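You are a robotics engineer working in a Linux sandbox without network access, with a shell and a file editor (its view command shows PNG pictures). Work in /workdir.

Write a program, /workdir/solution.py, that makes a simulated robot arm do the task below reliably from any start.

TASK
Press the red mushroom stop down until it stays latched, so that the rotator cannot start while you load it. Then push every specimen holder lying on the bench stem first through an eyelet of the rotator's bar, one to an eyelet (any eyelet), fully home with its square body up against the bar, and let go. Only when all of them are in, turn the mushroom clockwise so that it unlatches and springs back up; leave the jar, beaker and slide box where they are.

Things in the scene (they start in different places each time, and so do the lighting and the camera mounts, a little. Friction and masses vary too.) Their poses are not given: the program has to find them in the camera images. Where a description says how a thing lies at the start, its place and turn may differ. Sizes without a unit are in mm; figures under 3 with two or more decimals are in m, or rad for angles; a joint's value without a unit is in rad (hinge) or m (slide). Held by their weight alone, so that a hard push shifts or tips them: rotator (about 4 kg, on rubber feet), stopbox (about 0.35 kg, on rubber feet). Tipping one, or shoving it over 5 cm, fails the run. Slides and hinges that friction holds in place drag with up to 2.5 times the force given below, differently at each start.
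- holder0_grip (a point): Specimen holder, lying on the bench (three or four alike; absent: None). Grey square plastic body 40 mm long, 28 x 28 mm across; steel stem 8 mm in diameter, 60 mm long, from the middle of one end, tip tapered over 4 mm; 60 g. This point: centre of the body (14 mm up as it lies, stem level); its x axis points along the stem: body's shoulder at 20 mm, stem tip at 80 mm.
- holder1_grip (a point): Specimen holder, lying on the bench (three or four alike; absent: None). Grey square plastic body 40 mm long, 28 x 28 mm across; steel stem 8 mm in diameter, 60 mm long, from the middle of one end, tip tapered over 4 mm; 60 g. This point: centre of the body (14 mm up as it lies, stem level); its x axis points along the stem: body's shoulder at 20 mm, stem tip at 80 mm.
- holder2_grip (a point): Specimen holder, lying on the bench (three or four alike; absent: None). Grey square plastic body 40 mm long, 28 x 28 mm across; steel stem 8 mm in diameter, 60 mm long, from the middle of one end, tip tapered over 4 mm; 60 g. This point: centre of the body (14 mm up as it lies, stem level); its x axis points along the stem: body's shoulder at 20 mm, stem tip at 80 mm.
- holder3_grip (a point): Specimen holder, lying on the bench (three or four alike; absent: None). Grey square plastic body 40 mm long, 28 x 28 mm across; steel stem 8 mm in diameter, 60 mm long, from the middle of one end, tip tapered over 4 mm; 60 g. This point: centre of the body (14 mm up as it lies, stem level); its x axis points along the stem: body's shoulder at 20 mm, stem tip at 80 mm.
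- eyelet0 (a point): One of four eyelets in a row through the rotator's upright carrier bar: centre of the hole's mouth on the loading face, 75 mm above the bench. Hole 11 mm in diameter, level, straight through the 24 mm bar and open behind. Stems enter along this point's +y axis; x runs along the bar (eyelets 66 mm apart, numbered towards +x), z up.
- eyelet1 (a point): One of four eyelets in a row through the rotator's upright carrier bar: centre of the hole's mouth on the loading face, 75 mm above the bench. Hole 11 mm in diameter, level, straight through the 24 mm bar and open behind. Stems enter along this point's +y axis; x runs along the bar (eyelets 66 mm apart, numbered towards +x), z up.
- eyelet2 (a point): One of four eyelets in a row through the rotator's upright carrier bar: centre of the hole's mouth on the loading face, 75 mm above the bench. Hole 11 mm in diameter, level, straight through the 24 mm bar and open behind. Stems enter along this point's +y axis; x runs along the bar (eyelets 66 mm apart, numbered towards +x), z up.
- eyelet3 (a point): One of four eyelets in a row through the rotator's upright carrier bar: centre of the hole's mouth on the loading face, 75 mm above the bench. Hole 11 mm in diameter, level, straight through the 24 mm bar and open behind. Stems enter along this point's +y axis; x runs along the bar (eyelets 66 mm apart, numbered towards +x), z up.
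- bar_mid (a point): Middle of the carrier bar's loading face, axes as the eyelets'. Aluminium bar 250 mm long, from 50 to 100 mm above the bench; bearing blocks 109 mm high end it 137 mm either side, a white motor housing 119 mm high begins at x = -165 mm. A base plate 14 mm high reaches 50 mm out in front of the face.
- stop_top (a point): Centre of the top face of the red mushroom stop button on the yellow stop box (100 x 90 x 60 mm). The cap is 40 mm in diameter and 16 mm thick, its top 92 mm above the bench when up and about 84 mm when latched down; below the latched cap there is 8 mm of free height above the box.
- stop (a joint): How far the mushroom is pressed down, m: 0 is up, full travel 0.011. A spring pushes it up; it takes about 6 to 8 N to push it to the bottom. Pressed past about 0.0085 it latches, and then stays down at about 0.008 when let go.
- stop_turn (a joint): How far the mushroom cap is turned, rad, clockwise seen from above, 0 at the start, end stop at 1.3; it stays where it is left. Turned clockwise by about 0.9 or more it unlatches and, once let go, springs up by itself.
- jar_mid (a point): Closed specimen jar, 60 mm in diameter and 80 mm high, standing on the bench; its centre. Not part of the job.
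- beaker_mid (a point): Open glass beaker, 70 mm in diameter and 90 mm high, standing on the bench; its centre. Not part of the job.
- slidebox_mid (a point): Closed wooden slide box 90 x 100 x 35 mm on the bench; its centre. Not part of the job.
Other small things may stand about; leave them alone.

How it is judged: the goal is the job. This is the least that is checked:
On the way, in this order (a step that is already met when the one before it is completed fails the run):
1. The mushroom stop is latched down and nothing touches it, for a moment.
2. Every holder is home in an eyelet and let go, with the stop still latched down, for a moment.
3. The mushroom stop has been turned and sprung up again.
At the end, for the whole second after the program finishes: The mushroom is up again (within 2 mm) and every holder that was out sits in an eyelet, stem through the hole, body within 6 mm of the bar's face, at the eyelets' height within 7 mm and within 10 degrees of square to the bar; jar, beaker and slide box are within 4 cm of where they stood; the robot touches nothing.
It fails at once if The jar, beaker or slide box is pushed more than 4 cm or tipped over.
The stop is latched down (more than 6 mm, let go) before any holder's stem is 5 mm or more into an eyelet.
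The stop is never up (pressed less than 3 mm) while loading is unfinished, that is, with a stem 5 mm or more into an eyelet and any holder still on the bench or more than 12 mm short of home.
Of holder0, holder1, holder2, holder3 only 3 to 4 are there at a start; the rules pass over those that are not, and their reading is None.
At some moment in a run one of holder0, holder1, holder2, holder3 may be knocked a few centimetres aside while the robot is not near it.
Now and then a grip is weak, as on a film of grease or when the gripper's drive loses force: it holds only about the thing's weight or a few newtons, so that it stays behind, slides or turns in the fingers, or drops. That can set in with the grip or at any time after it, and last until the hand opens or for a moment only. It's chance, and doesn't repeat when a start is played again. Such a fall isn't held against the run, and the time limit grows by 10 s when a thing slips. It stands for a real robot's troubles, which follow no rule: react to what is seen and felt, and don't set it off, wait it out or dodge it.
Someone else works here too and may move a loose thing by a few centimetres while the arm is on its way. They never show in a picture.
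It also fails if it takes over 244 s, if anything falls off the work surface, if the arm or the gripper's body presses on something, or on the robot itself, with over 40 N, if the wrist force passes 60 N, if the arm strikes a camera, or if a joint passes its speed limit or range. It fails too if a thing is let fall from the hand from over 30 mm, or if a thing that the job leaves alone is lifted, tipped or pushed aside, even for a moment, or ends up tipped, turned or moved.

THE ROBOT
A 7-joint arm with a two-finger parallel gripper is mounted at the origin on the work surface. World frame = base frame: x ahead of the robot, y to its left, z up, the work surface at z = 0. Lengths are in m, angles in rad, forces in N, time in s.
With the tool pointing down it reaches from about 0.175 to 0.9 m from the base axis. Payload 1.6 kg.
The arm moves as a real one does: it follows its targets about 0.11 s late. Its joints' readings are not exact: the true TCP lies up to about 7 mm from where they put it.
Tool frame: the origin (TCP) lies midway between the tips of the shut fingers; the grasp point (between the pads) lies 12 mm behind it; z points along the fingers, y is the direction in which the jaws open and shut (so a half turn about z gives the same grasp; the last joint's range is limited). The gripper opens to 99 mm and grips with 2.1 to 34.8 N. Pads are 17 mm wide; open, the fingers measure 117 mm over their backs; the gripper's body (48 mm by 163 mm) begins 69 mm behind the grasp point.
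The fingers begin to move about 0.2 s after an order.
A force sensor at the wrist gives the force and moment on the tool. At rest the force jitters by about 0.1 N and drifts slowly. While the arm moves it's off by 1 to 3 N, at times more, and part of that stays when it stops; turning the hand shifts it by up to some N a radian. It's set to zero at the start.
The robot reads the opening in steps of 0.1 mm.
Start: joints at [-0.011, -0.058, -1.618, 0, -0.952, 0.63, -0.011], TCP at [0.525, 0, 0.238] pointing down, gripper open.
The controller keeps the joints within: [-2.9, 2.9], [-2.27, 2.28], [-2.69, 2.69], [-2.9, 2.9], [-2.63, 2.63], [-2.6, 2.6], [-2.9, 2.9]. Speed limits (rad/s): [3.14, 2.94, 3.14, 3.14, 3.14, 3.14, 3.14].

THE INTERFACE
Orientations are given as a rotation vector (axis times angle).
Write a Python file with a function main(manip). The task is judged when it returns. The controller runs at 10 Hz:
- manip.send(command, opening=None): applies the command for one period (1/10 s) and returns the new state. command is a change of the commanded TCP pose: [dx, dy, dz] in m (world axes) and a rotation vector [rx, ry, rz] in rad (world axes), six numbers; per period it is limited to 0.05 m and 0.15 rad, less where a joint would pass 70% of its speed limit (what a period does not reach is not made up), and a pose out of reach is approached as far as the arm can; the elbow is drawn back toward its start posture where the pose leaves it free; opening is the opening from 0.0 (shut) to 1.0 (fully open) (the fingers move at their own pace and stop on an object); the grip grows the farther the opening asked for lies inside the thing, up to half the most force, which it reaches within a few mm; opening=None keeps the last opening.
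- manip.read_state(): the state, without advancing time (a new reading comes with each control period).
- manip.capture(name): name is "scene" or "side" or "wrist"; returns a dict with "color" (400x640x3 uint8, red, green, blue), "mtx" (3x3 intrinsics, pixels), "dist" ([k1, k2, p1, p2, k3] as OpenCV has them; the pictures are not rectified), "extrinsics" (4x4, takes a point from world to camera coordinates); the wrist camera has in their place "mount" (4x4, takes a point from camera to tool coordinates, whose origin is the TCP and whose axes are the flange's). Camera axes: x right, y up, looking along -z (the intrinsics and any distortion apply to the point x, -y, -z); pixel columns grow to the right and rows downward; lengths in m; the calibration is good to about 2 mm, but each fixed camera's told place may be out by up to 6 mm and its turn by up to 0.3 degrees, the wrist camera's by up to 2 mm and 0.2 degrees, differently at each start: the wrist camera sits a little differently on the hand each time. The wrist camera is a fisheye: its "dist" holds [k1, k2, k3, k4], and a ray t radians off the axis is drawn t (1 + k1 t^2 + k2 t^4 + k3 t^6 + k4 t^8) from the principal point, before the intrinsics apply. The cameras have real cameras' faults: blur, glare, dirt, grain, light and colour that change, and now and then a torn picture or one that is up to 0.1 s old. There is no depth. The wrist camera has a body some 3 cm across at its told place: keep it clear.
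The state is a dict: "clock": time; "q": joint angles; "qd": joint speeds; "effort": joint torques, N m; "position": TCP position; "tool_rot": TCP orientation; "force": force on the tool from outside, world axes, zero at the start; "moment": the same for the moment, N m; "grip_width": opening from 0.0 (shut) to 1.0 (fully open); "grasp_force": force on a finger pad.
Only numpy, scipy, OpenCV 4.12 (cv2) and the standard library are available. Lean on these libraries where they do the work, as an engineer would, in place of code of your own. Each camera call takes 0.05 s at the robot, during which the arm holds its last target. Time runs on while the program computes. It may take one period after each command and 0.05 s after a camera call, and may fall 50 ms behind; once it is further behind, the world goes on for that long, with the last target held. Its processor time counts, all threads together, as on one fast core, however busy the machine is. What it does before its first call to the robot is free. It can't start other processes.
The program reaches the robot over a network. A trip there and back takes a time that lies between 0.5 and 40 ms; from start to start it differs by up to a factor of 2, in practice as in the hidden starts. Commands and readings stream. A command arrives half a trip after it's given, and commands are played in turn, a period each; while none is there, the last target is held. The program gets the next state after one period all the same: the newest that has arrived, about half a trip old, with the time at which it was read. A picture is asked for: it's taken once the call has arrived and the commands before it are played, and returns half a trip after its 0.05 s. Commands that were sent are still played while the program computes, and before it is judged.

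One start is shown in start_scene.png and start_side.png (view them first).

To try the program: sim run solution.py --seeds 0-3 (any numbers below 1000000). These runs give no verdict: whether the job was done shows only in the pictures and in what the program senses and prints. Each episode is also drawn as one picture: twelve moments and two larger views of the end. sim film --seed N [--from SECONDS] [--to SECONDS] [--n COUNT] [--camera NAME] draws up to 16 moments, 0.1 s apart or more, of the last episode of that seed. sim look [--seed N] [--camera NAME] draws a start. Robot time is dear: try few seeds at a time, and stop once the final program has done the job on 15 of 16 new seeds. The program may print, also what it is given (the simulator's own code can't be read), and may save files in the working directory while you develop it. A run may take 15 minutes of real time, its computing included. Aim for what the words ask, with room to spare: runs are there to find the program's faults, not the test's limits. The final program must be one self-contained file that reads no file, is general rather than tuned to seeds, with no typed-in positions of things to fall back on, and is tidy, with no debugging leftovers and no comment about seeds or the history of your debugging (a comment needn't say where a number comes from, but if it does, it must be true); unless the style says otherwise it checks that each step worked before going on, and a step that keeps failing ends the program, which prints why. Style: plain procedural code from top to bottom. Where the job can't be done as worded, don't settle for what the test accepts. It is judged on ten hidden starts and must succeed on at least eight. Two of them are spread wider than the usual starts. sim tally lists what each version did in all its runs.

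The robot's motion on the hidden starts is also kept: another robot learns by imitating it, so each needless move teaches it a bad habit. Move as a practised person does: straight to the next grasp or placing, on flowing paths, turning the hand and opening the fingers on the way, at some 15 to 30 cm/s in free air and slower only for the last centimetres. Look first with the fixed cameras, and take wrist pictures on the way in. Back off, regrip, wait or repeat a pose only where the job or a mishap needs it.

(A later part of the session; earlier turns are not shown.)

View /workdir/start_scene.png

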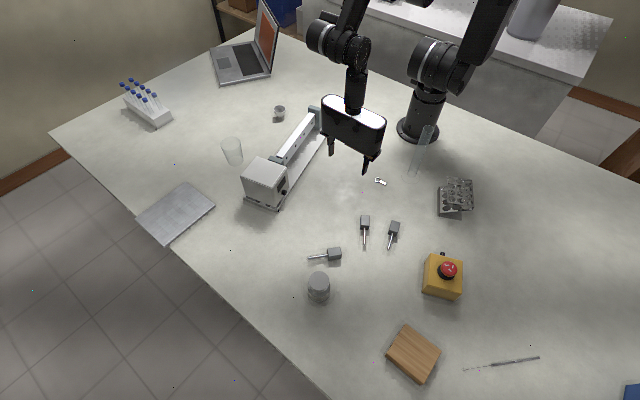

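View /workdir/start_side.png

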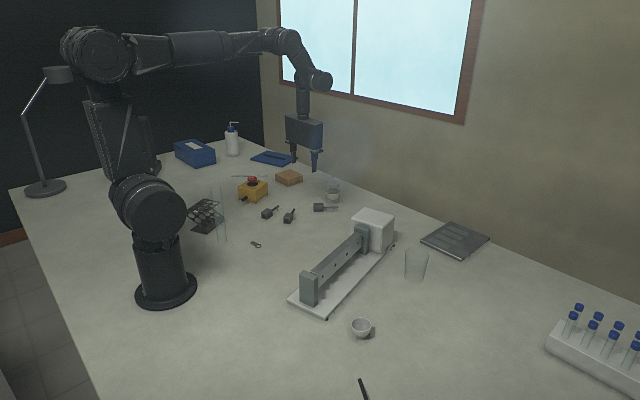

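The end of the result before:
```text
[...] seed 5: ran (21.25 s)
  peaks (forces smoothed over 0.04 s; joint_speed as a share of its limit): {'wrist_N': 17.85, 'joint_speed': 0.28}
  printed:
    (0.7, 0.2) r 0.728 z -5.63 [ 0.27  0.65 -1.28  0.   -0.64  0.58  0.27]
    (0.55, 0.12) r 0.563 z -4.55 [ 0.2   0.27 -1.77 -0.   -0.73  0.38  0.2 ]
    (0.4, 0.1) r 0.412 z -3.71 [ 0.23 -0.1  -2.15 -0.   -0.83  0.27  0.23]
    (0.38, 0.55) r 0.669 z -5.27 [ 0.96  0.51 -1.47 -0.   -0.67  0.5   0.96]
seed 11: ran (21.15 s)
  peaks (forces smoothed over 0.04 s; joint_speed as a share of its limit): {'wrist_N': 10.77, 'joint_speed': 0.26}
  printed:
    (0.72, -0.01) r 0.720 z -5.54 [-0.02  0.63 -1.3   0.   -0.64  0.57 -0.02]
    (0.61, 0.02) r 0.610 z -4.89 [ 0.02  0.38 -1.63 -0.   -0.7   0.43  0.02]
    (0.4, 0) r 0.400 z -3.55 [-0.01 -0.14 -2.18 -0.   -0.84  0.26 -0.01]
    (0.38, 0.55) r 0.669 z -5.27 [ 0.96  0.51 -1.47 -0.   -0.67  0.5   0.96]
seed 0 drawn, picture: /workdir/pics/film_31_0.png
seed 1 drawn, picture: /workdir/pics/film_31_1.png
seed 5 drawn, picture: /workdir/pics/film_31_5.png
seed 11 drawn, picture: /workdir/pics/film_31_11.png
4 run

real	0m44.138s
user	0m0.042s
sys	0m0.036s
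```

```bash
cd /workdir; (for s in $(seq 24 47); do sim run grab.py --seeds $s >/dev/null; mv d/g_*.pkl d/s$s.pkl; done) ; cat > p2.py <<'E'
from p1 import *
log,pics=pickle.load(open('d/probe.pkl','rb'))
sel=[p for p in pics if p[0] in('above','b17','b7')]
L=[]
p=[0.5486,-0.2265,2.9557,-0.005]
for t,s,c,_ in [sel[2],sel[5],sel[3],sel[0]]:
    v=view(c,s)
    for z in (0.014,0.109):
        r=0.0005
        A=np.array([[r,0,-.29],[0,-r,0.11],[0,0,z],[0,0,1]])
        o=cv2.warpPerspective(br(v['im']),v['P']@T(p)@A,(960,380),flags=cv2.INTER_CUBIC|cv2.WARP_INVERSE_MAP);g=o.copy()
        for x in range(-280,190,20):
            u=int((x+290)*2);cv2.line(g,(u,0),(u,380),(0,0,255));cv2.putText(o,str(x),(u-14,10),0,.33,(255,255,0))
        for y in range(-60,110,20):
            u=int((110-y)*2);cv2.line(g,(0,u),(960,u),(0,0,255));cv2.putText(o,str(y),(0,u),0,.33,(255,255,0))
        L.append(cv2.addWeighted(o,.8,g,.2,0))
mos(L,2,'a')
E
python3 p2.py
```

View /workdir/pics/a.png

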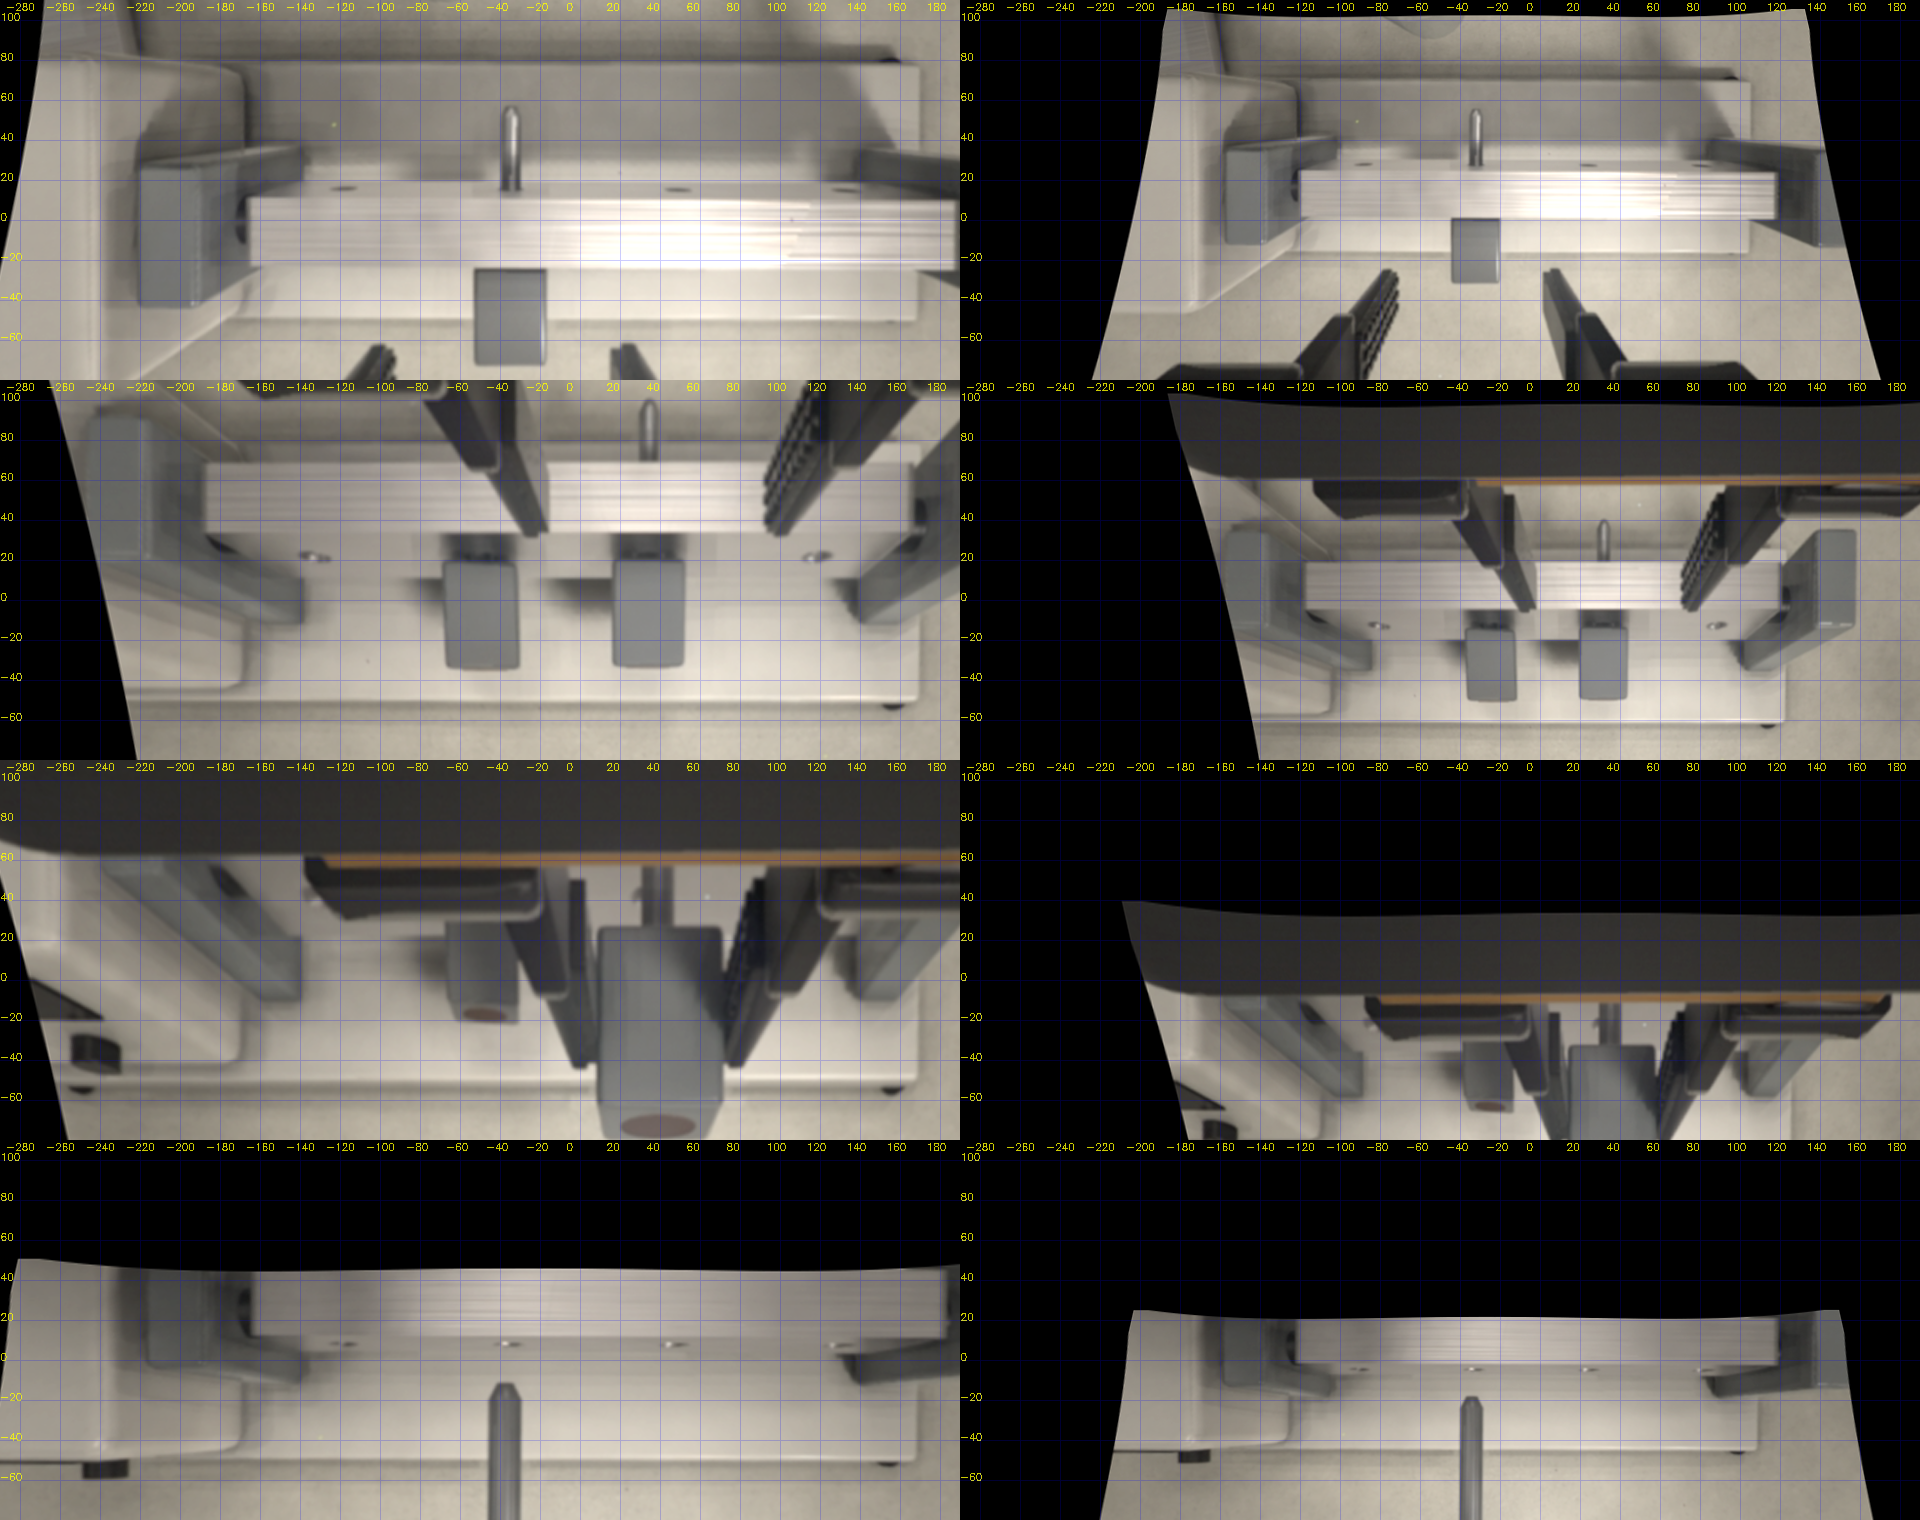

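```bash
cd /workdir; cat > per.py <<'E'
"""Latch the stop, load every specimen holder into the rotator's bar, release the stop.

A thing's pose is [x, y, z, yaw, pitch]. Lengths are in m, except in tables scaled by MM.
"""
import itertools

import cv2
import numpy as np
from scipy import ndimage
from scipy.optimize import least_squares
from scipy.spatial.transform import Rotation

cv2.setNumThreads(1)

# ---------------------------------------------------------------- shapes

MM = 0.001
UP = np.array([0.0, 0.0, 1.0])
# Boxes as (low corner, high corner). The rotator's origin is on the bench below bar_mid.
ROTATOR = MM * np.array([[(-125, 0, 50), (125, 24, 100)],          # bar
                         [(137, -12, 14), (157, 36, 109)],         # bearing blocks
                         [(-157, -12, 14), (-137, 36, 109)],
                         [(-255, -43, 14), (-166, 67, 119)],       # motor housing
                         [(-260, -50, 4), (169, 80, 14)]])         # base plate
EYELETS = MM * np.array([(x, 0, 75) for x in (-99, -33, 33, 99)])
EYELET_RADIUS, BAR_DEPTH = 0.0055, 0.024
HOLDER = MM * np.array([[(-20, -14, -14), (20, 14, 14)],           # body
                        [(20, -4, -4), (80, 4, 4)]])               # stem
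HALF_BODY, SHOULDER, TIP, STEM_RADIUS = 0.014, 0.020, 0.080, 0.004
CAP_RADIUS, CAP_UP, CAP_LATCHED, CAP_BOTTOMED = 0.020, 0.092, 0.084, 0.081
FULL_OPENING = 0.099
REACH = (0.2, 0.88)


def frame(pose):
    """4x4 transform from a thing's coordinates to the world's."""
    matrix = np.eye(4)
    matrix[:3, :3] = Rotation.from_euler("ZY", pose[3:5]).as_matrix()
    matrix[:3, 3] = pose[:3]
    return matrix


def apply(matrix, points):
    return np.asarray(points) @ matrix[:3, :3].T + matrix[:3, 3]


def heading(yaw):
    return np.array([np.cos(yaw), np.sin(yaw), 0.0])


def wrap(angle):
    return (angle + np.pi) % (2 * np.pi) - np.pi


def corners(box):
    return np.array(list(itertools.product(*np.transpose(box))))


def gripper_boxes(width):
    """Boxes around the gripper's body, fingers and finger carriages, in tool coordinates."""
    boxes = [[(-24, -82, -150), (24, 82, -81)]]
    inner = width / MM / 2
    for side in (1, -1):
        boxes += [[(-9, side * inner, -45), (9, side * (inner + 9), 0)],
                  [(-13, side * inner, -70), (13, side * (inner + 11), -40)],
                  [(-15, side * inner, -81), (15, side * (inner + 36), -68)]]
    return MM * np.sort(boxes, axis=1)


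# ---------------------------------------------------------------- pictures

undistort_maps = {}


def project(matrix, points):
    scaled = apply(matrix, points)
    return scaled[..., :2] / scaled[..., 2:]


def back_project(view, pixels, height):
    """Where the rays through the pixels meet the level plane at the given height."""
    rays = np.insert(np.asarray(pixels, float), 2, 1, axis=-1) @ np.linalg.inv(view["P"][:, :3]).T
    return view["eye"] + rays * (height - view["eye"][2]) / rays[..., 2:]


def sample(image, pixels):
    """Bilinear values of the image at a 2-D array of pixels; zero outside it."""
    return cv2.remap(image, np.ascontiguousarray(pixels, np.float32), None, cv2.INTER_LINEAR)


def blank_out(view, matrix, boxes):
    """A copy of the view that ignores whatever lies in line with the boxes."""
    clear = view["clear"].copy()
    for box in boxes:
        hull = cv2.convexHull(np.int32(project(view["P"] @ matrix, corners(box)).round()))
        cv2.fillConvexPoly(clear, hull, 0)
        cv2.polylines(clear, [hull], True, 0, 3)
    return dict(view, clear=clear, edges=[cv2.copyTo(e, clear) for e in view["edges"]])


def make_view(name, picture, tool, width):
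    """Undistort a picture and work out its projection and its brightness-independent edges."""
    mtx, size = np.asarray(picture["mtx"]), picture["color"].shape[1::-1]
    if name not in undistort_maps:
        lens = cv2.fisheye if name == "wrist" else cv2
        undistort_maps[name] = lens.initUndistortRectifyMap(
            mtx, np.asarray(picture["dist"]), np.eye(3), mtx, size, cv2.CV_32FC1)
    maps = undistort_maps[name]
    color = cv2.remap(np.float32(picture["color"]), *maps, cv2.INTER_LINEAR,
                      borderMode=cv2.BORDER_REPLICATE)
    clear = cv2.remap(np.ones(size[::-1], np.uint8), *maps, cv2.INTER_NEAREST)
    to_camera = np.linalg.inv(tool @ picture["mount"]) if name == "wrist" else picture["extrinsics"]
    gray = cv2.GaussianBlur(cv2.cvtColor(color, cv2.COLOR_RGB2GRAY), (0, 0), 0.8)
    log = cv2.log(gray + 0.2 * float(gray.mean()) + 1)
    slope = [cv2.Sobel(log, -1, dx, 1 - dx, scale=0.125) for dx in (1, 0)]
    strength = cv2.magnitude(*slope) + (0.03 if name == "wrist" else 0.06)
    edges = cv2.merge([s / strength for s in slope])
    view = dict(name=name, color=color, log=log, clear=clear, tool=tool,
                edges=[edges, cv2.GaussianBlur(edges, (9, 9), 2)],
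                P=mtx @ np.diag([1, -1, -1]) @ to_camera[:3], eye=np.linalg.inv(to_camera)[:3, 3])
    return blank_out(view, tool, gripper_boxes(width))


# ---------------------------------------------------------------- matching outlines to pictures
# An outline is a list of (start, end, is_rim) in a thing's coordinates. A rim is expected to be
# darker on its left, going from start to end as the camera sees it; other edges may be either way.

def box_outline(box, eye, dark=False):
    """The edges of a box that face the eye."""
    outline = []
    for axis, i, j in itertools.product(range(3), (0, 1), (0, 1)):
        u, v = (axis + 1) % 3, (axis + 2) % 3
        sees_u, sees_v = (eye[u] > box[i, u]) == i, (eye[v] > box[j, v]) == j
        if sees_u or sees_v:
            ends = box.copy()
            ends[:, u], ends[:, v] = box[i, u], box[j, v]
            outline.append((*(ends if sees_u == (i == j) else ends[::-1]), dark and sees_u != sees_v))
    return outline


def holder_outline(eye):
    side = STEM_RADIUS * np.array([0, eye[2], -eye[1]]) / np.hypot(eye[1], eye[2])
    root, middle, neck, tip = np.outer([SHOULDER + 0.004, 0.05, TIP - 0.004, TIP], [1, 0, 0])
    stem = [root - side, middle - side, neck - side, tip - side / 2,
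            tip + side / 2, neck + side, middle + side, root + side]
    return box_outline(HOLDER[0], eye, dark=True) + [(a, b, True) for a, b in zip(stem, stem[1:])]


def rotator_outline(eye):
    return [edge for box in ROTATOR for edge in box_outline(box, eye)]


def make_model(view, pose, outline_of, solids, spacing):
    """Points along the part of an outline that the view shows of a thing at about this pose."""
    matrix = frame(pose)
    eye = apply(np.linalg.inv(matrix), view["eye"])
    starts, ends, is_rim = map(np.array, zip(*outline_of(eye)))
    counts = np.ceil(np.linalg.norm(ends - starts, axis=1) / spacing).astype(int)
    edge = np.repeat(np.arange(len(counts)), counts)
    along = (ends - starts)[edge]
    points = starts[edge] + along * np.concatenate([(np.arange(n) + 0.5) / n for n in counts])[:, None]
    # Slab test of each point's line of sight against the slightly shrunk solids.
    cuts = ((solids + [[3e-4], [-3e-4]])[:, :, None] - points) / (eye - points + 1e-9)
    enter, leave = cuts.min(1).max(2), cuts.max(1).min(2)
    shown = ~((enter < leave) & (leave > 0)).any(0)
    points, along, edge = points[shown], along[shown], edge[shown]
    step = project(view["P"] @ matrix, points + 0.01 * along) - project(view["P"] @ matrix, points)
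    normals = step[:, ::-1] * [-1, 1] / np.linalg.norm(step, axis=1, keepdims=True)
    weights = normals[:, :, None] * (edge[:, None] == np.arange(len(counts)))[:, None]
    return dict(points=points, is_rim=is_rim,
                weights=np.float32(weights.reshape(-1, len(counts)) / len(points)))


def match(view, model, poses, blurred=False):
    """For each pose, from 0 to 1, how well the picture's edges follow the model's."""
    turns = view["P"][:, :3] @ Rotation.from_euler("ZY", poses[:, 3:]).as_matrix()
    cameras = np.float32(np.dstack([turns, apply(view["P"], poses[:, :3])]))
    u, v, w = cameras.transpose(1, 0, 2) @ np.float32(np.insert(model["points"], 3, 1, axis=1).T)
    slopes = cv2.remap(view["edges"][blurred], u / w, v / w, cv2.INTER_LINEAR)
    per_edge = slopes.reshape(len(poses), -1) @ model["weights"]
    return np.maximum(per_edge, -per_edge * np.where(model["is_rim"], 0.3, 1)).sum(1)


def grid(steps, counts):
    """All pose offsets of up to counts steps either way."""
    counts = np.array(counts) * (np.array(steps) > 0)
    return (np.indices(2 * counts + 1).reshape(5, -1).T - counts) * steps


def refine(view, model, pose, steps, counts=2, rounds=4):
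    """Coarse-to-fine grid search round a pose; returns the best pose and its match."""
    for level in range(rounds):
        poses = pose + grid(np.array(steps) * 0.6 ** level, counts if level == 0 else 1)
        scores = match(view, model, poses, blurred=level == 0 and view["name"] == "wrist")
        pose = poses[scores.argmax()]
    return pose, scores.max()


def peaks(image, size, count):
    """Pixels of the strongest positive local maxima."""
    rows, columns = np.nonzero((image == cv2.dilate(image, np.ones((size, size)))) & (image > 0))
    return np.column_stack([columns, rows])[np.argsort(-image[rows, columns])[:count]]


def in_reach(points):
    radius = np.hypot(points[..., 0], points[..., 1])
    return (radius > REACH[0]) & (radius < REACH[1]) & (points[..., 0] > 0)


# ---------------------------------------------------------------- finding the things

def dark_spots(view):
    """How much darker each pixel is than all of a small ring around it."""
    radius = 8 if view["name"] == "wrist" else 3
    ring = cv2.circle(np.zeros((2 * radius + 1,) * 2, np.uint8), (radius, radius), radius, 1)
    return np.clip(cv2.erode(view["log"], ring) - view["log"], 0, None) * view["clear"]


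def find_rotator(views):
    """Guess poses from pairs of dark spots an eyelet's pitch apart; the outline picks among them."""
    guesses, spots = [], [dark_spots(view) for view in views]
    for view, spot in zip(views, spots):
        points = back_project(view, peaks(spot, 7, 400), EYELETS[0, 2])
        points = points[in_reach(points)][:80]
        gaps = points[None] - points[:, None]
        for first, second in itertools.combinations(EYELETS[:, 0], 2):
            for i, j in np.argwhere(abs(np.linalg.norm(gaps, axis=2) - second + first) < 0.005):
                yaw = np.arctan2(gaps[i, j, 1], gaps[i, j, 0])
                middle = (points[i] + points[j] - (first + second) * heading(yaw)) / 2
                inward = heading(yaw + np.pi / 2)
                if (view["eye"] - middle) @ inward > 0:
                    middle -= BAR_DEPTH * inward
                guesses.append([middle[0], middle[1], 0, yaw, 0])
    guesses = np.array(guesses)
    turns = Rotation.from_euler("z", guesses[:, 3]).as_matrix()
    mouths = guesses[:, None, :3] + EYELETS @ turns.transpose(0, 2, 1)
    votes = 0
    for view, spot in zip(views, spots):
        behind = ((view["eye"] - guesses[:, :3]) * turns[:, :, 1]).sum(1, keepdims=True) > 0
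        pixels = project(view["P"], mouths + (BAR_DEPTH * behind * turns[:, :, 1])[:, None])
        slack = np.ones((17, 17) if view["name"] == "wrist" else (7, 7))
        votes += np.minimum(sample(cv2.dilate(spot, slack), pixels), 0.12).sum(1)
    best = (0, None)
    for guess in guesses[np.argsort(-votes)[:60]]:
        fits = [refine(view, make_model(view, guess, rotator_outline, ROTATOR, 0.02), guess,
                       [0.004, 0.004, 0, 0.015, 0], rounds=3) for view in views[:2]]
        score = np.mean([fit[1] for fit in fits])
        if score > best[0]:
            best = score, np.mean([fit[0] for fit in fits], axis=0)
    return best[::-1]


def holder_blobs(view, count):
    """Places on the bench that are darker than their surroundings over a holder body's width."""
    cell = 0.003
    to_bench = np.array([[cell, 0, 0], [0, cell, -REACH[1]], [0, 0, HALF_BODY], [0, 0, 1]])
    size = int(REACH[1] / cell), int(2 * REACH[1] / cell)
    log, clear = (cv2.warpPerspective(view[key], view["P"] @ to_bench, size,
                                      flags=cv2.INTER_LINEAR | cv2.WARP_INVERSE_MAP)
                  for key in ("log", "clear"))
    dark = cv2.morphologyEx(log, cv2.MORPH_BLACKHAT, np.ones((27, 27))) * clear
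    dark = cv2.morphologyEx(dark, cv2.MORPH_OPEN, cv2.getStructuringElement(cv2.MORPH_ELLIPSE, (7, 7)))
    cells = peaks(cv2.GaussianBlur(dark, (0, 0), 3) - cv2.blur(dark, (27, 27)) - 0.04, 11, None)
    points = np.insert(cells, 2, 1, axis=1) @ to_bench[:3].T
    return points[in_reach(points)][:count]


def fit_holder(view, point):
    """The best-matching holder lying near a point, at any yaw."""
    fits = []
    for yaw in np.arange(6) * np.pi / 3:
        pose = np.r_[point, yaw, 0]
        model = make_model(view, pose, holder_outline, HOLDER[:1], 0.014)
        fits.append(refine(view, model, pose, [0.004, 0.004, 0, np.pi / 21, 0], 3, rounds=1))
    fits.sort(key=lambda fit: -fit[1])
    fits = [refine(view, make_model(view, pose, holder_outline, HOLDER[:1], 0.005), pose,
                   [0.002, 0.002, 0, 0.04, 0]) for pose, _ in fits[:2]]
    return max(fits, key=lambda fit: fit[1])
E
cat > t1.py <<'E'
from per import *
from u import load,mos,br
import time,sys,pickle
def tool(s):
    T=np.eye(4);T[:3,:3]=Rotation.from_rotvec(s['tool_rot']).as_matrix();T[:3,3]=s['position'];T[2,3]+=.001+.0063*np.hypot(*T[:2,3]);return T
def views(i):
    d=load(i);return [make_view(n,d[n][0],tool(d['s']),.099) for n in('scene','side','wrist')]
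def draw(im,v,pose,ol,so,sp,col,k=1,o=(0,0)):
    for x in project(v['P']@frame(pose),make_model(v,pose,ol,so,sp)['points']):
        cv2.circle(im,tuple(np.round((x+.5-o)*k-.5).astype(int).tolist()),0 if k<2 else 1,col,-1)
if __name__=='__main__':
  np.set_printoptions(precision=3,suppress=True,linewidth=200)
  L=[];out={}
  for i in range(48):
    t=time.process_time();V=views(i);t1=time.process_time();R,s=find_rotator(V);t2=time.process_time()
    H=[[fit_holder(v,p) for p in holder_blobs(v,20)] for v in V];t3=time.process_time()
    out[i]=R,H
    print(i,R[[0,1,3]],'%.2f | %.2f %.2f %.2f'%(s,t1-t,t2-t1,t3-t2),*[(100*np.sort([h[1] for h in x])[::-1][:6]).astype(int) for x in H])
    if i in(1,5,11,21):
      for v,h in zip(V,H):
        im=br(v['color']);im[v['clear']==0,2]=160;draw(im,v,R,rotator_outline,ROTATOR,.005,(255,0,0))
        for p,s in h:
            if s>.25:draw(im,v,p,holder_outline,HOLDER[:1],.003,(0,255,0));cv2.putText(im,'%d'%(s*100),tuple((project(v['P'],p[:3])+8).astype(int).tolist()),0,.4,(255,0,0))
        L.append(im)
  mos(L,3,'a');pickle.dump(out,open('d/t1.pkl','wb'))
E
OMP_NUM_THREADS=1 python3 t1.py
```

View /workdir/pics/a.png

```text
0 [ 0.545 -0.23   2.939] 0.42 | 0.08 0.43 0.70 [50 49 49 46 44 43] [67 56 56 54 50 46] [51 48 38 31 31 29]
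1 [ 0.427 -0.244 -2.916] 0.36 | 0.05 0.43 0.73 [63 57 55 52 45 44] [60 59 55 55 54 52] [61 49 49 41 39 39]
2 [ 0.538 -0.223  2.982] 0.40 | 0.04 0.42 0.66 [51 50 46 46 44 42] [68 64 62 50 47 46] [51 40 36 32 30 29]
3 [ 0.456 -0.31  -3.084] 0.45 | 0.03 0.39 0.74 [52 52 45 45 45 43] [65 60 60 58 53 49] [52 49 43 35 35 34]
4 [ 0.561 -0.216  2.978] 0.43 | 0.03 0.43 0.66 [57 51 48 46 45 43] [60 59 57 57 57 53] [53 50 45 40 34 32]
5 [ 0.539 -0.182  3.066] 0.41 | 0.03 0.54 1.04 [58 54 51 50 50 47] [62 61 60 54 51 51] [66 60 53 45 40 38]
6 [ 0.529 -0.217  3.104] 0.41 | 0.04 0.58 0.89 [60 56 52 51 50 50] [62 62 56 53 53 52] [51 45 32 31 30 29]
7 [ 0.465 -0.258  3.043] 0.38 | 0.04 0.60 0.98 [54 54 54 49 46 44] [60 59 58 56 53 51] [57 48 42 39 34 34]
8 [ 0.513 -0.186 -2.984] 0.41 | 0.06 0.63 1.00 [64 60 56 53 52 45] [58 55 55 50 47 45] [55 41 36 36 33 29]
9 [ 0.444 -0.258 -2.988] 0.37 | 0.04 0.58 0.99 [52 51 47 45 45 41] [67 66 62 55 52 49] [48 47 44 41 36 33]
10 [ 0.57  -0.229  3.001] 0.40 | 0.04 0.61 1.02 [58 51 51 49 48 44] [65 63 56 49 43 43] [52 41 39 39 36 29]
11 [ 0.528 -0.214  2.955] 0.40 | 0.03 0.61 0.97 [58 54 53 53 47 44] [63 62 56 56 52 52] [49 42 41 38 35 29]
12 [ 0.458 -0.281  3.018] 0.40 | 0.04 0.43 0.76 [54 47 43 42 42 41] [66 58 52 51 50 48] [56 54 44 40 40 37]
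13 [ 0.573 -0.088  3.046] 0.43 | 0.03 0.44 0.66 [55 52 49 48 46 44] [67 57 54 49 47 46] [51 44 42 42 39 36]
14 [ 0.552 -0.2   -2.951] 0.39 | 0.02 0.42 0.76 [57 56 46 44 44 44] [66 61 52 50 50 47] [53 45 40 39 31 29]
15 [ 0.518 -0.14   2.952] 0.42 | 0.04 0.44 0.72 [58 54 51 47 46 44] [61 61 57 55 54 51] [56 52 50 39 32 32]
16 [ 0.482 -0.225  3.101] 0.34 | 0.03 0.39 0.77 [51 44 42 39 36 36] [62 60 59 58 49 49] [49 46 43 39 38 36]
17 [ 0.552 -0.169  3.104] 0.39 | 0.03 0.42 0.65 [61 54 53 53 47 43] [61 52 51 49 45 43] [56 50 45 43 41 37]
18 [ 0.462 -0.253  2.974] 0.40 | 0.03 0.44 0.60 [53 51 48 48 46 46] [59 57 53 49 47 42] [53 52 49 35 34 32]
19 [ 0.502 -0.175  2.957] 0.39 | 0.03 0.43 0.75 [63 57 49 47 43 42] [62 61 54 52 50 47] [64 58 47 44 42 41]
20 [ 0.427 -0.265 -3.114] 0.39 | 0.02 0.39 0.71 [56 55 52 49 45 44] [61 56 54 52 48 48] [70 65 56 50 43 43]
21 [ 0.44  -0.286  2.976] 0.36 | 0.02 0.38 0.63 [61 51 51 48 42 41] [70 69 65 61 59 49] [62 53 40 36 35 35]
22 [ 0.532 -0.241 -3.052] 0.42 | 0.03 0.54 1.17 [57 51 48 47 45 41] [70 69 62 55 54 52] [67 61 52 36 33 28]
23 [ 0.446 -0.305  2.988] 0.43 | 0.05 0.76 1.16 [48 47 46 44 43 42] [63 59 56 55 55 53] [57 55 44 37 32 26]
24 [ 0.467 -0.226 -3.111] 0.36 | 0.04 0.73 0.97 [50 50 47 46 43 41] [65 58 58 49 48 47] [49 47 46 43 35 35]
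25 [ 0.53  -0.249  3.1  ] 0.39 | 0.03 0.44 0.88 [50 46 43 42 41 40] [67 64 58 56 55 48] [59 54 46 43 32 31]
26 [ 0.446 -0.292 -3.022] 0.41 | 0.03 0.58 0.80 [54 54 51 50 48 46] [61 60 56 53 48 47] [46 45 37 35 30 26]
27 [ 0.583 -0.166  3.083] 0.40 | 0.03 0.44 0.99 [50 49 46 46 46 44] [60 53 52 52 49 47] [44 39 37 34 31 29]
28 [ 0.533 -0.095  2.955] 0.40 | 0.04 0.60 0.96 [56 50 48 46 44 41] [62 59 53 50 49 49] [44 42 37 28 26 26]
29 [ 0.432 -0.319  3.05 ] 0.39 | 0.03 0.52 0.87 [50 48 47 44 43 42] [60 58 56 55 51 47] [48 48 45 36 35 33]
30 [ 0.471 -0.231 -3.081] 0.38 | 0.04 0.70 1.26 [57 51 46 44 42 41] [62 56 55 53 50 48] [63 55 46 42 35 35]
31 [ 0.513 -0.244 -3.129] 0.40 | 0.03 0.44 1.02 [60 54 50 49 49 45] [56 54 53 52 49 48] [61 55 51 42 40 39]
32 [ 0.6  -0.11  3.08] 0.40 | 0.03 0.46 0.93 [60 52 50 47 46 45] [64 60 57 54 51 51] [57 50 49 42 41 37]
33 [ 0.437 -0.317  3.05 ] 0.37 | 0.03 0.58 0.86 [55 54 51 47 46 45] [61 57 55 47 44 42] [51 50 46 33 31 31]
34 [ 0.538 -0.248 -3.054] 0.37 | 0.03 0.41 0.76 [63 55 55 49 49 43] [63 62 60 59 51 48] [55 54 50 46 36 32]
35 [ 0.527 -0.276 -2.92 ] 0.40 | 0.03 0.41 0.71 [54 50 48 47 47 46] [59 57 54 54 50 45] [53 53 51 34 34 31]
36 [ 0.444 -0.325 -3.165] 0.41 | 0.03 0.41 0.74 [59 54 49 44 44 43] [60 59 56 53 49 47] [48 45 40 32 32 31]
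37 [ 0.522 -0.128 -3.026] 0.40 | 0.03 0.59 1.09 [56 56 47 47 46 41] [65 61 56 51 47 47] [65 48 33 32 32 31]
38 [ 0.573 -0.232 -3.053] 0.37 | 0.04 0.68 0.95 [54 45 45 45 43 40] [66 60 52 50 46 46] [70 52 47 40 39 37]
39 [ 0.503 -0.178  3.077] 0.36 | 0.03 0.51 0.87 [54 53 53 49 42 42] [59 59 57 54 51 49] [54 54 52 49 37 36]
40 [ 0.45  -0.26   2.963] 0.38 | 0.03 0.47 0.79 [55 55 52 50 48 42] [65 62 60 60 53 50] [55 53 47 42 35 33]
41 [ 0.561 -0.264 -2.976] 0.43 | 0.03 0.45 0.81 [54 52 47 44 42 42] [65 63 56 54 45 44] [56 44 41 40 37 37]
42 [ 0.555 -0.202 -3.037] 0.38 | 0.03 0.44 1.06 [54 54 54 50 46 46] [58 56 56 54 47 45] [53 40 39 38 30 22]
43 [ 0.544 -0.233 -2.972] 0.34 | 0.05 0.63 0.90 [55 51 50 49 45 42] [64 59 56 52 49 48] [50 39 34 27 23 19]
44 [ 0.514 -0.276 -2.907] 0.39 | 0.04 0.51 0.67 [46 45 43 41 41 40] [60 58 53 50 49 48] [48 48 47 47 40 40]
45 [ 0.545 -0.232 -2.971] 0.39 | 0.03 0.45 0.70 [51 47 46 45 45 45] [63 60 60 53 49 44] [43 37 33 28 28 28]
46 [ 0.515 -0.17  -3.064] 0.39 | 0.03 0.45 0.66 [55 54 48 46 44 44] [64 58 51 51 49 47] [54 48 43 31 30 30]
47 [ 0.451 -0.312  2.98 ] 0.39 | 0.03 0.39 0.72 [61 54 47 46 44 38] [59 55 54 53 52 49] [52 51 48 47 38 36]
```

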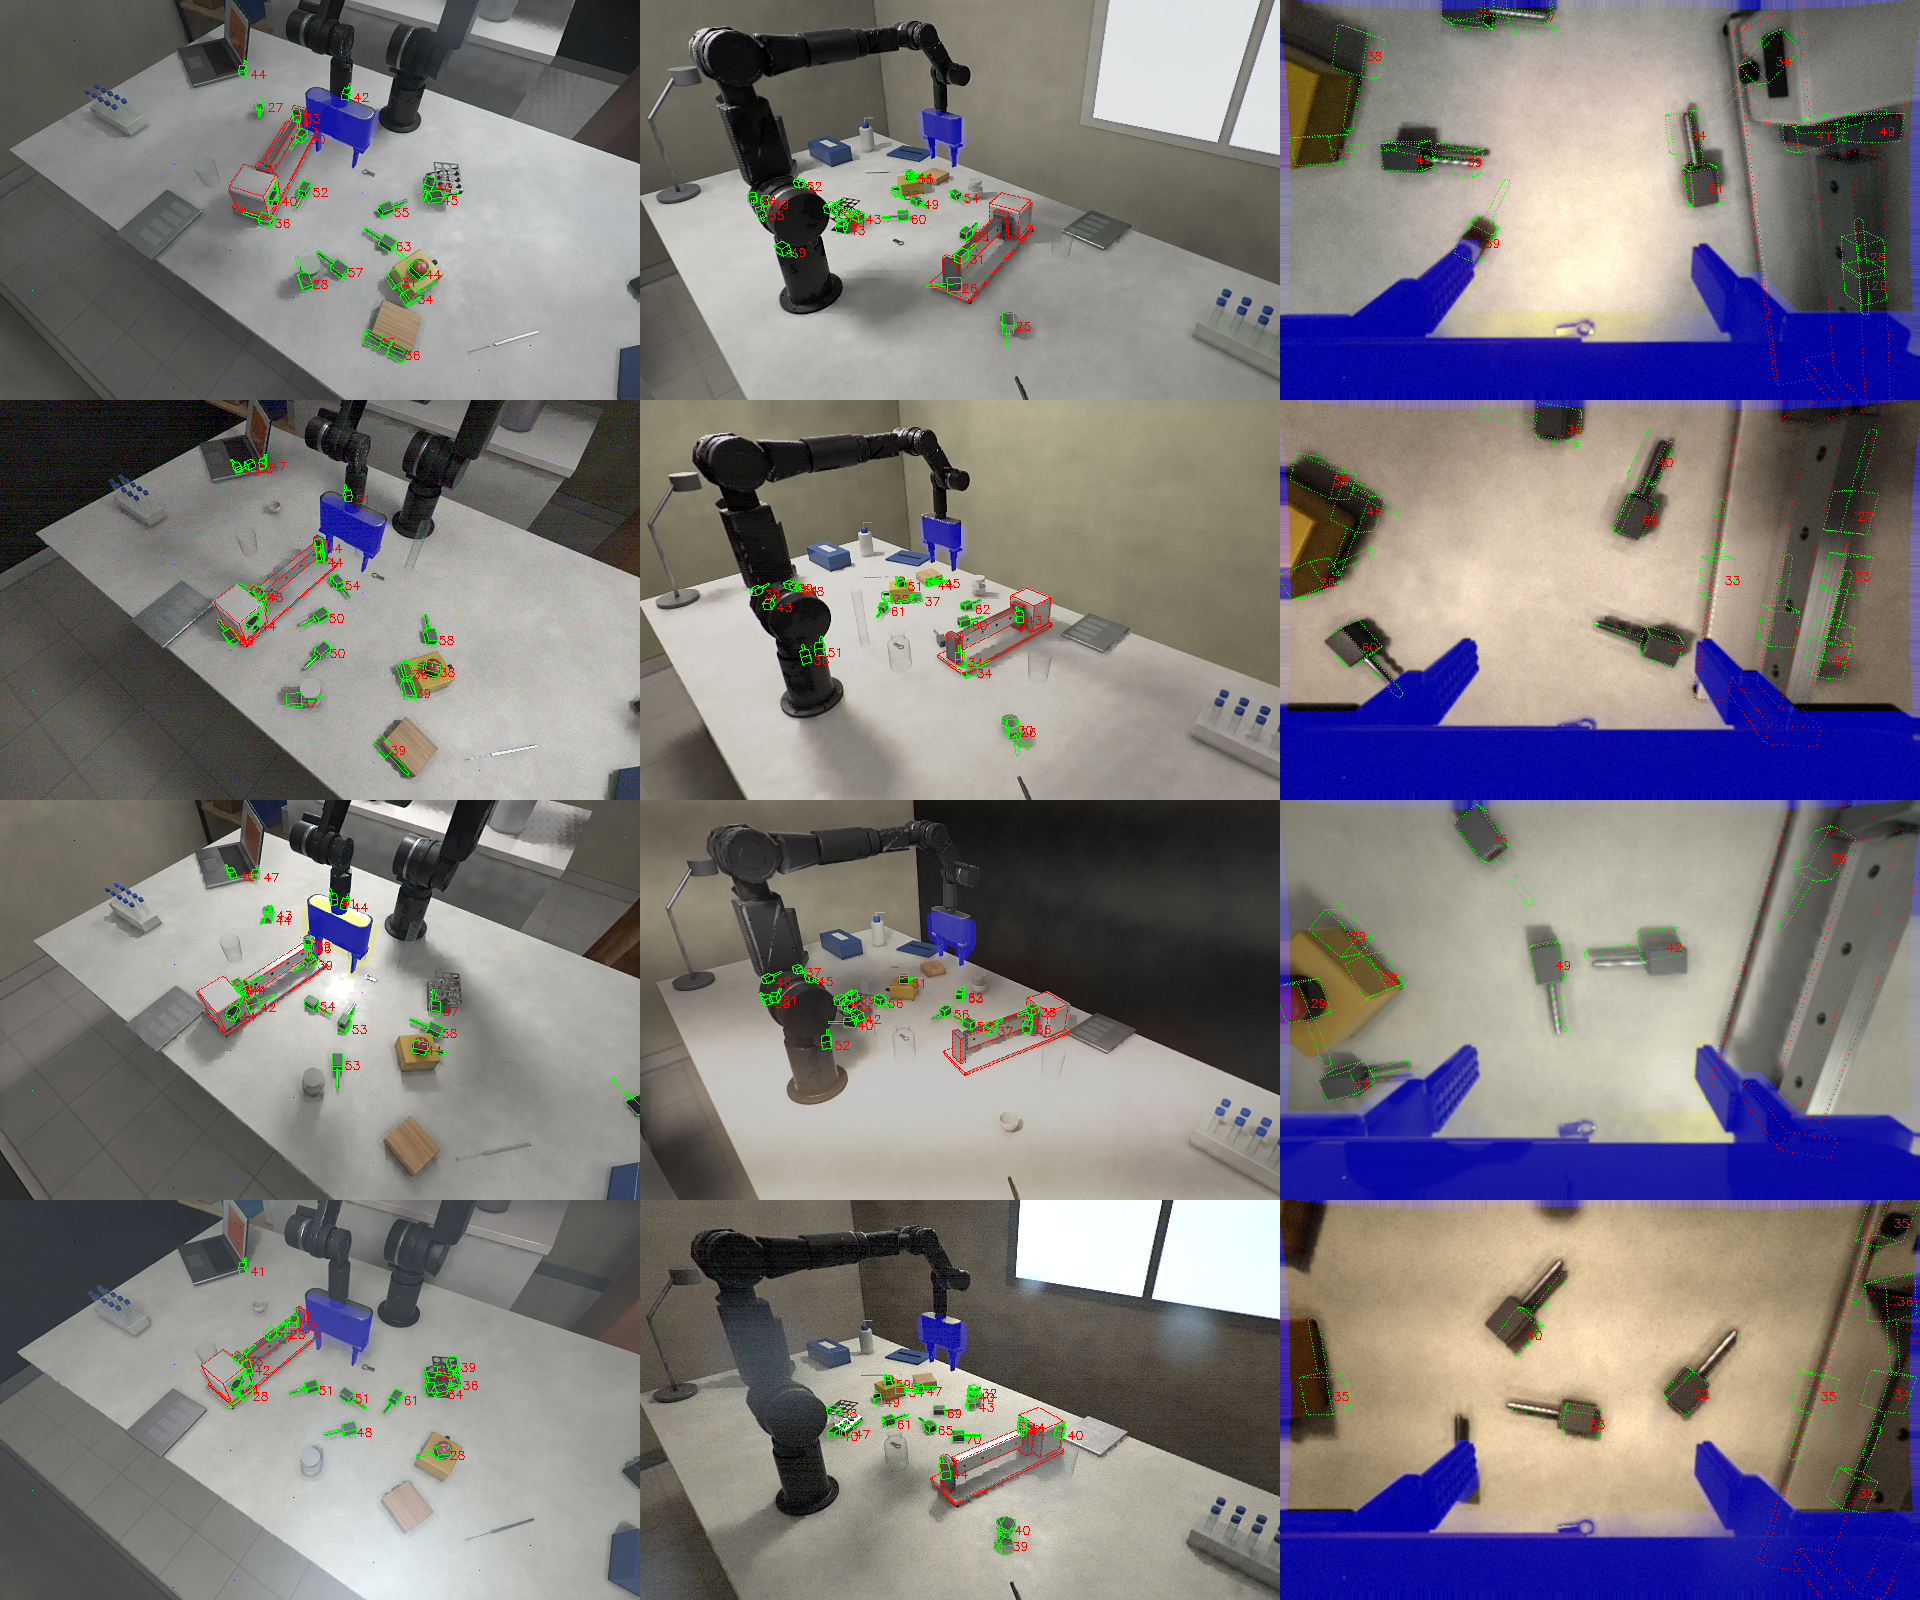

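```bash
cd /workdir; python3 -c "
from t1 import *
L=[]
for i in (0,1,6,16,21):
  for v in views(i):
    c=cv2.GaussianBlur(v['color'],(0,0),1.2);c=c+0.1*c.mean((0,1));k=np.log(c[...,2]/(c[...,0]+c[...,1]))
    k-=cv2.resize(ndimage.median_filter(cv2.resize(k,None,fx=1/8,fy=1/8,interpolation=cv2.INTER_AREA),11),(640,400))
    L.append(np.dstack([np.clip(128+k*800,0,255).astype(np.uint8)]*3)[:330])
mos(L,3,'a')"
```

View /workdir/pics/a.png

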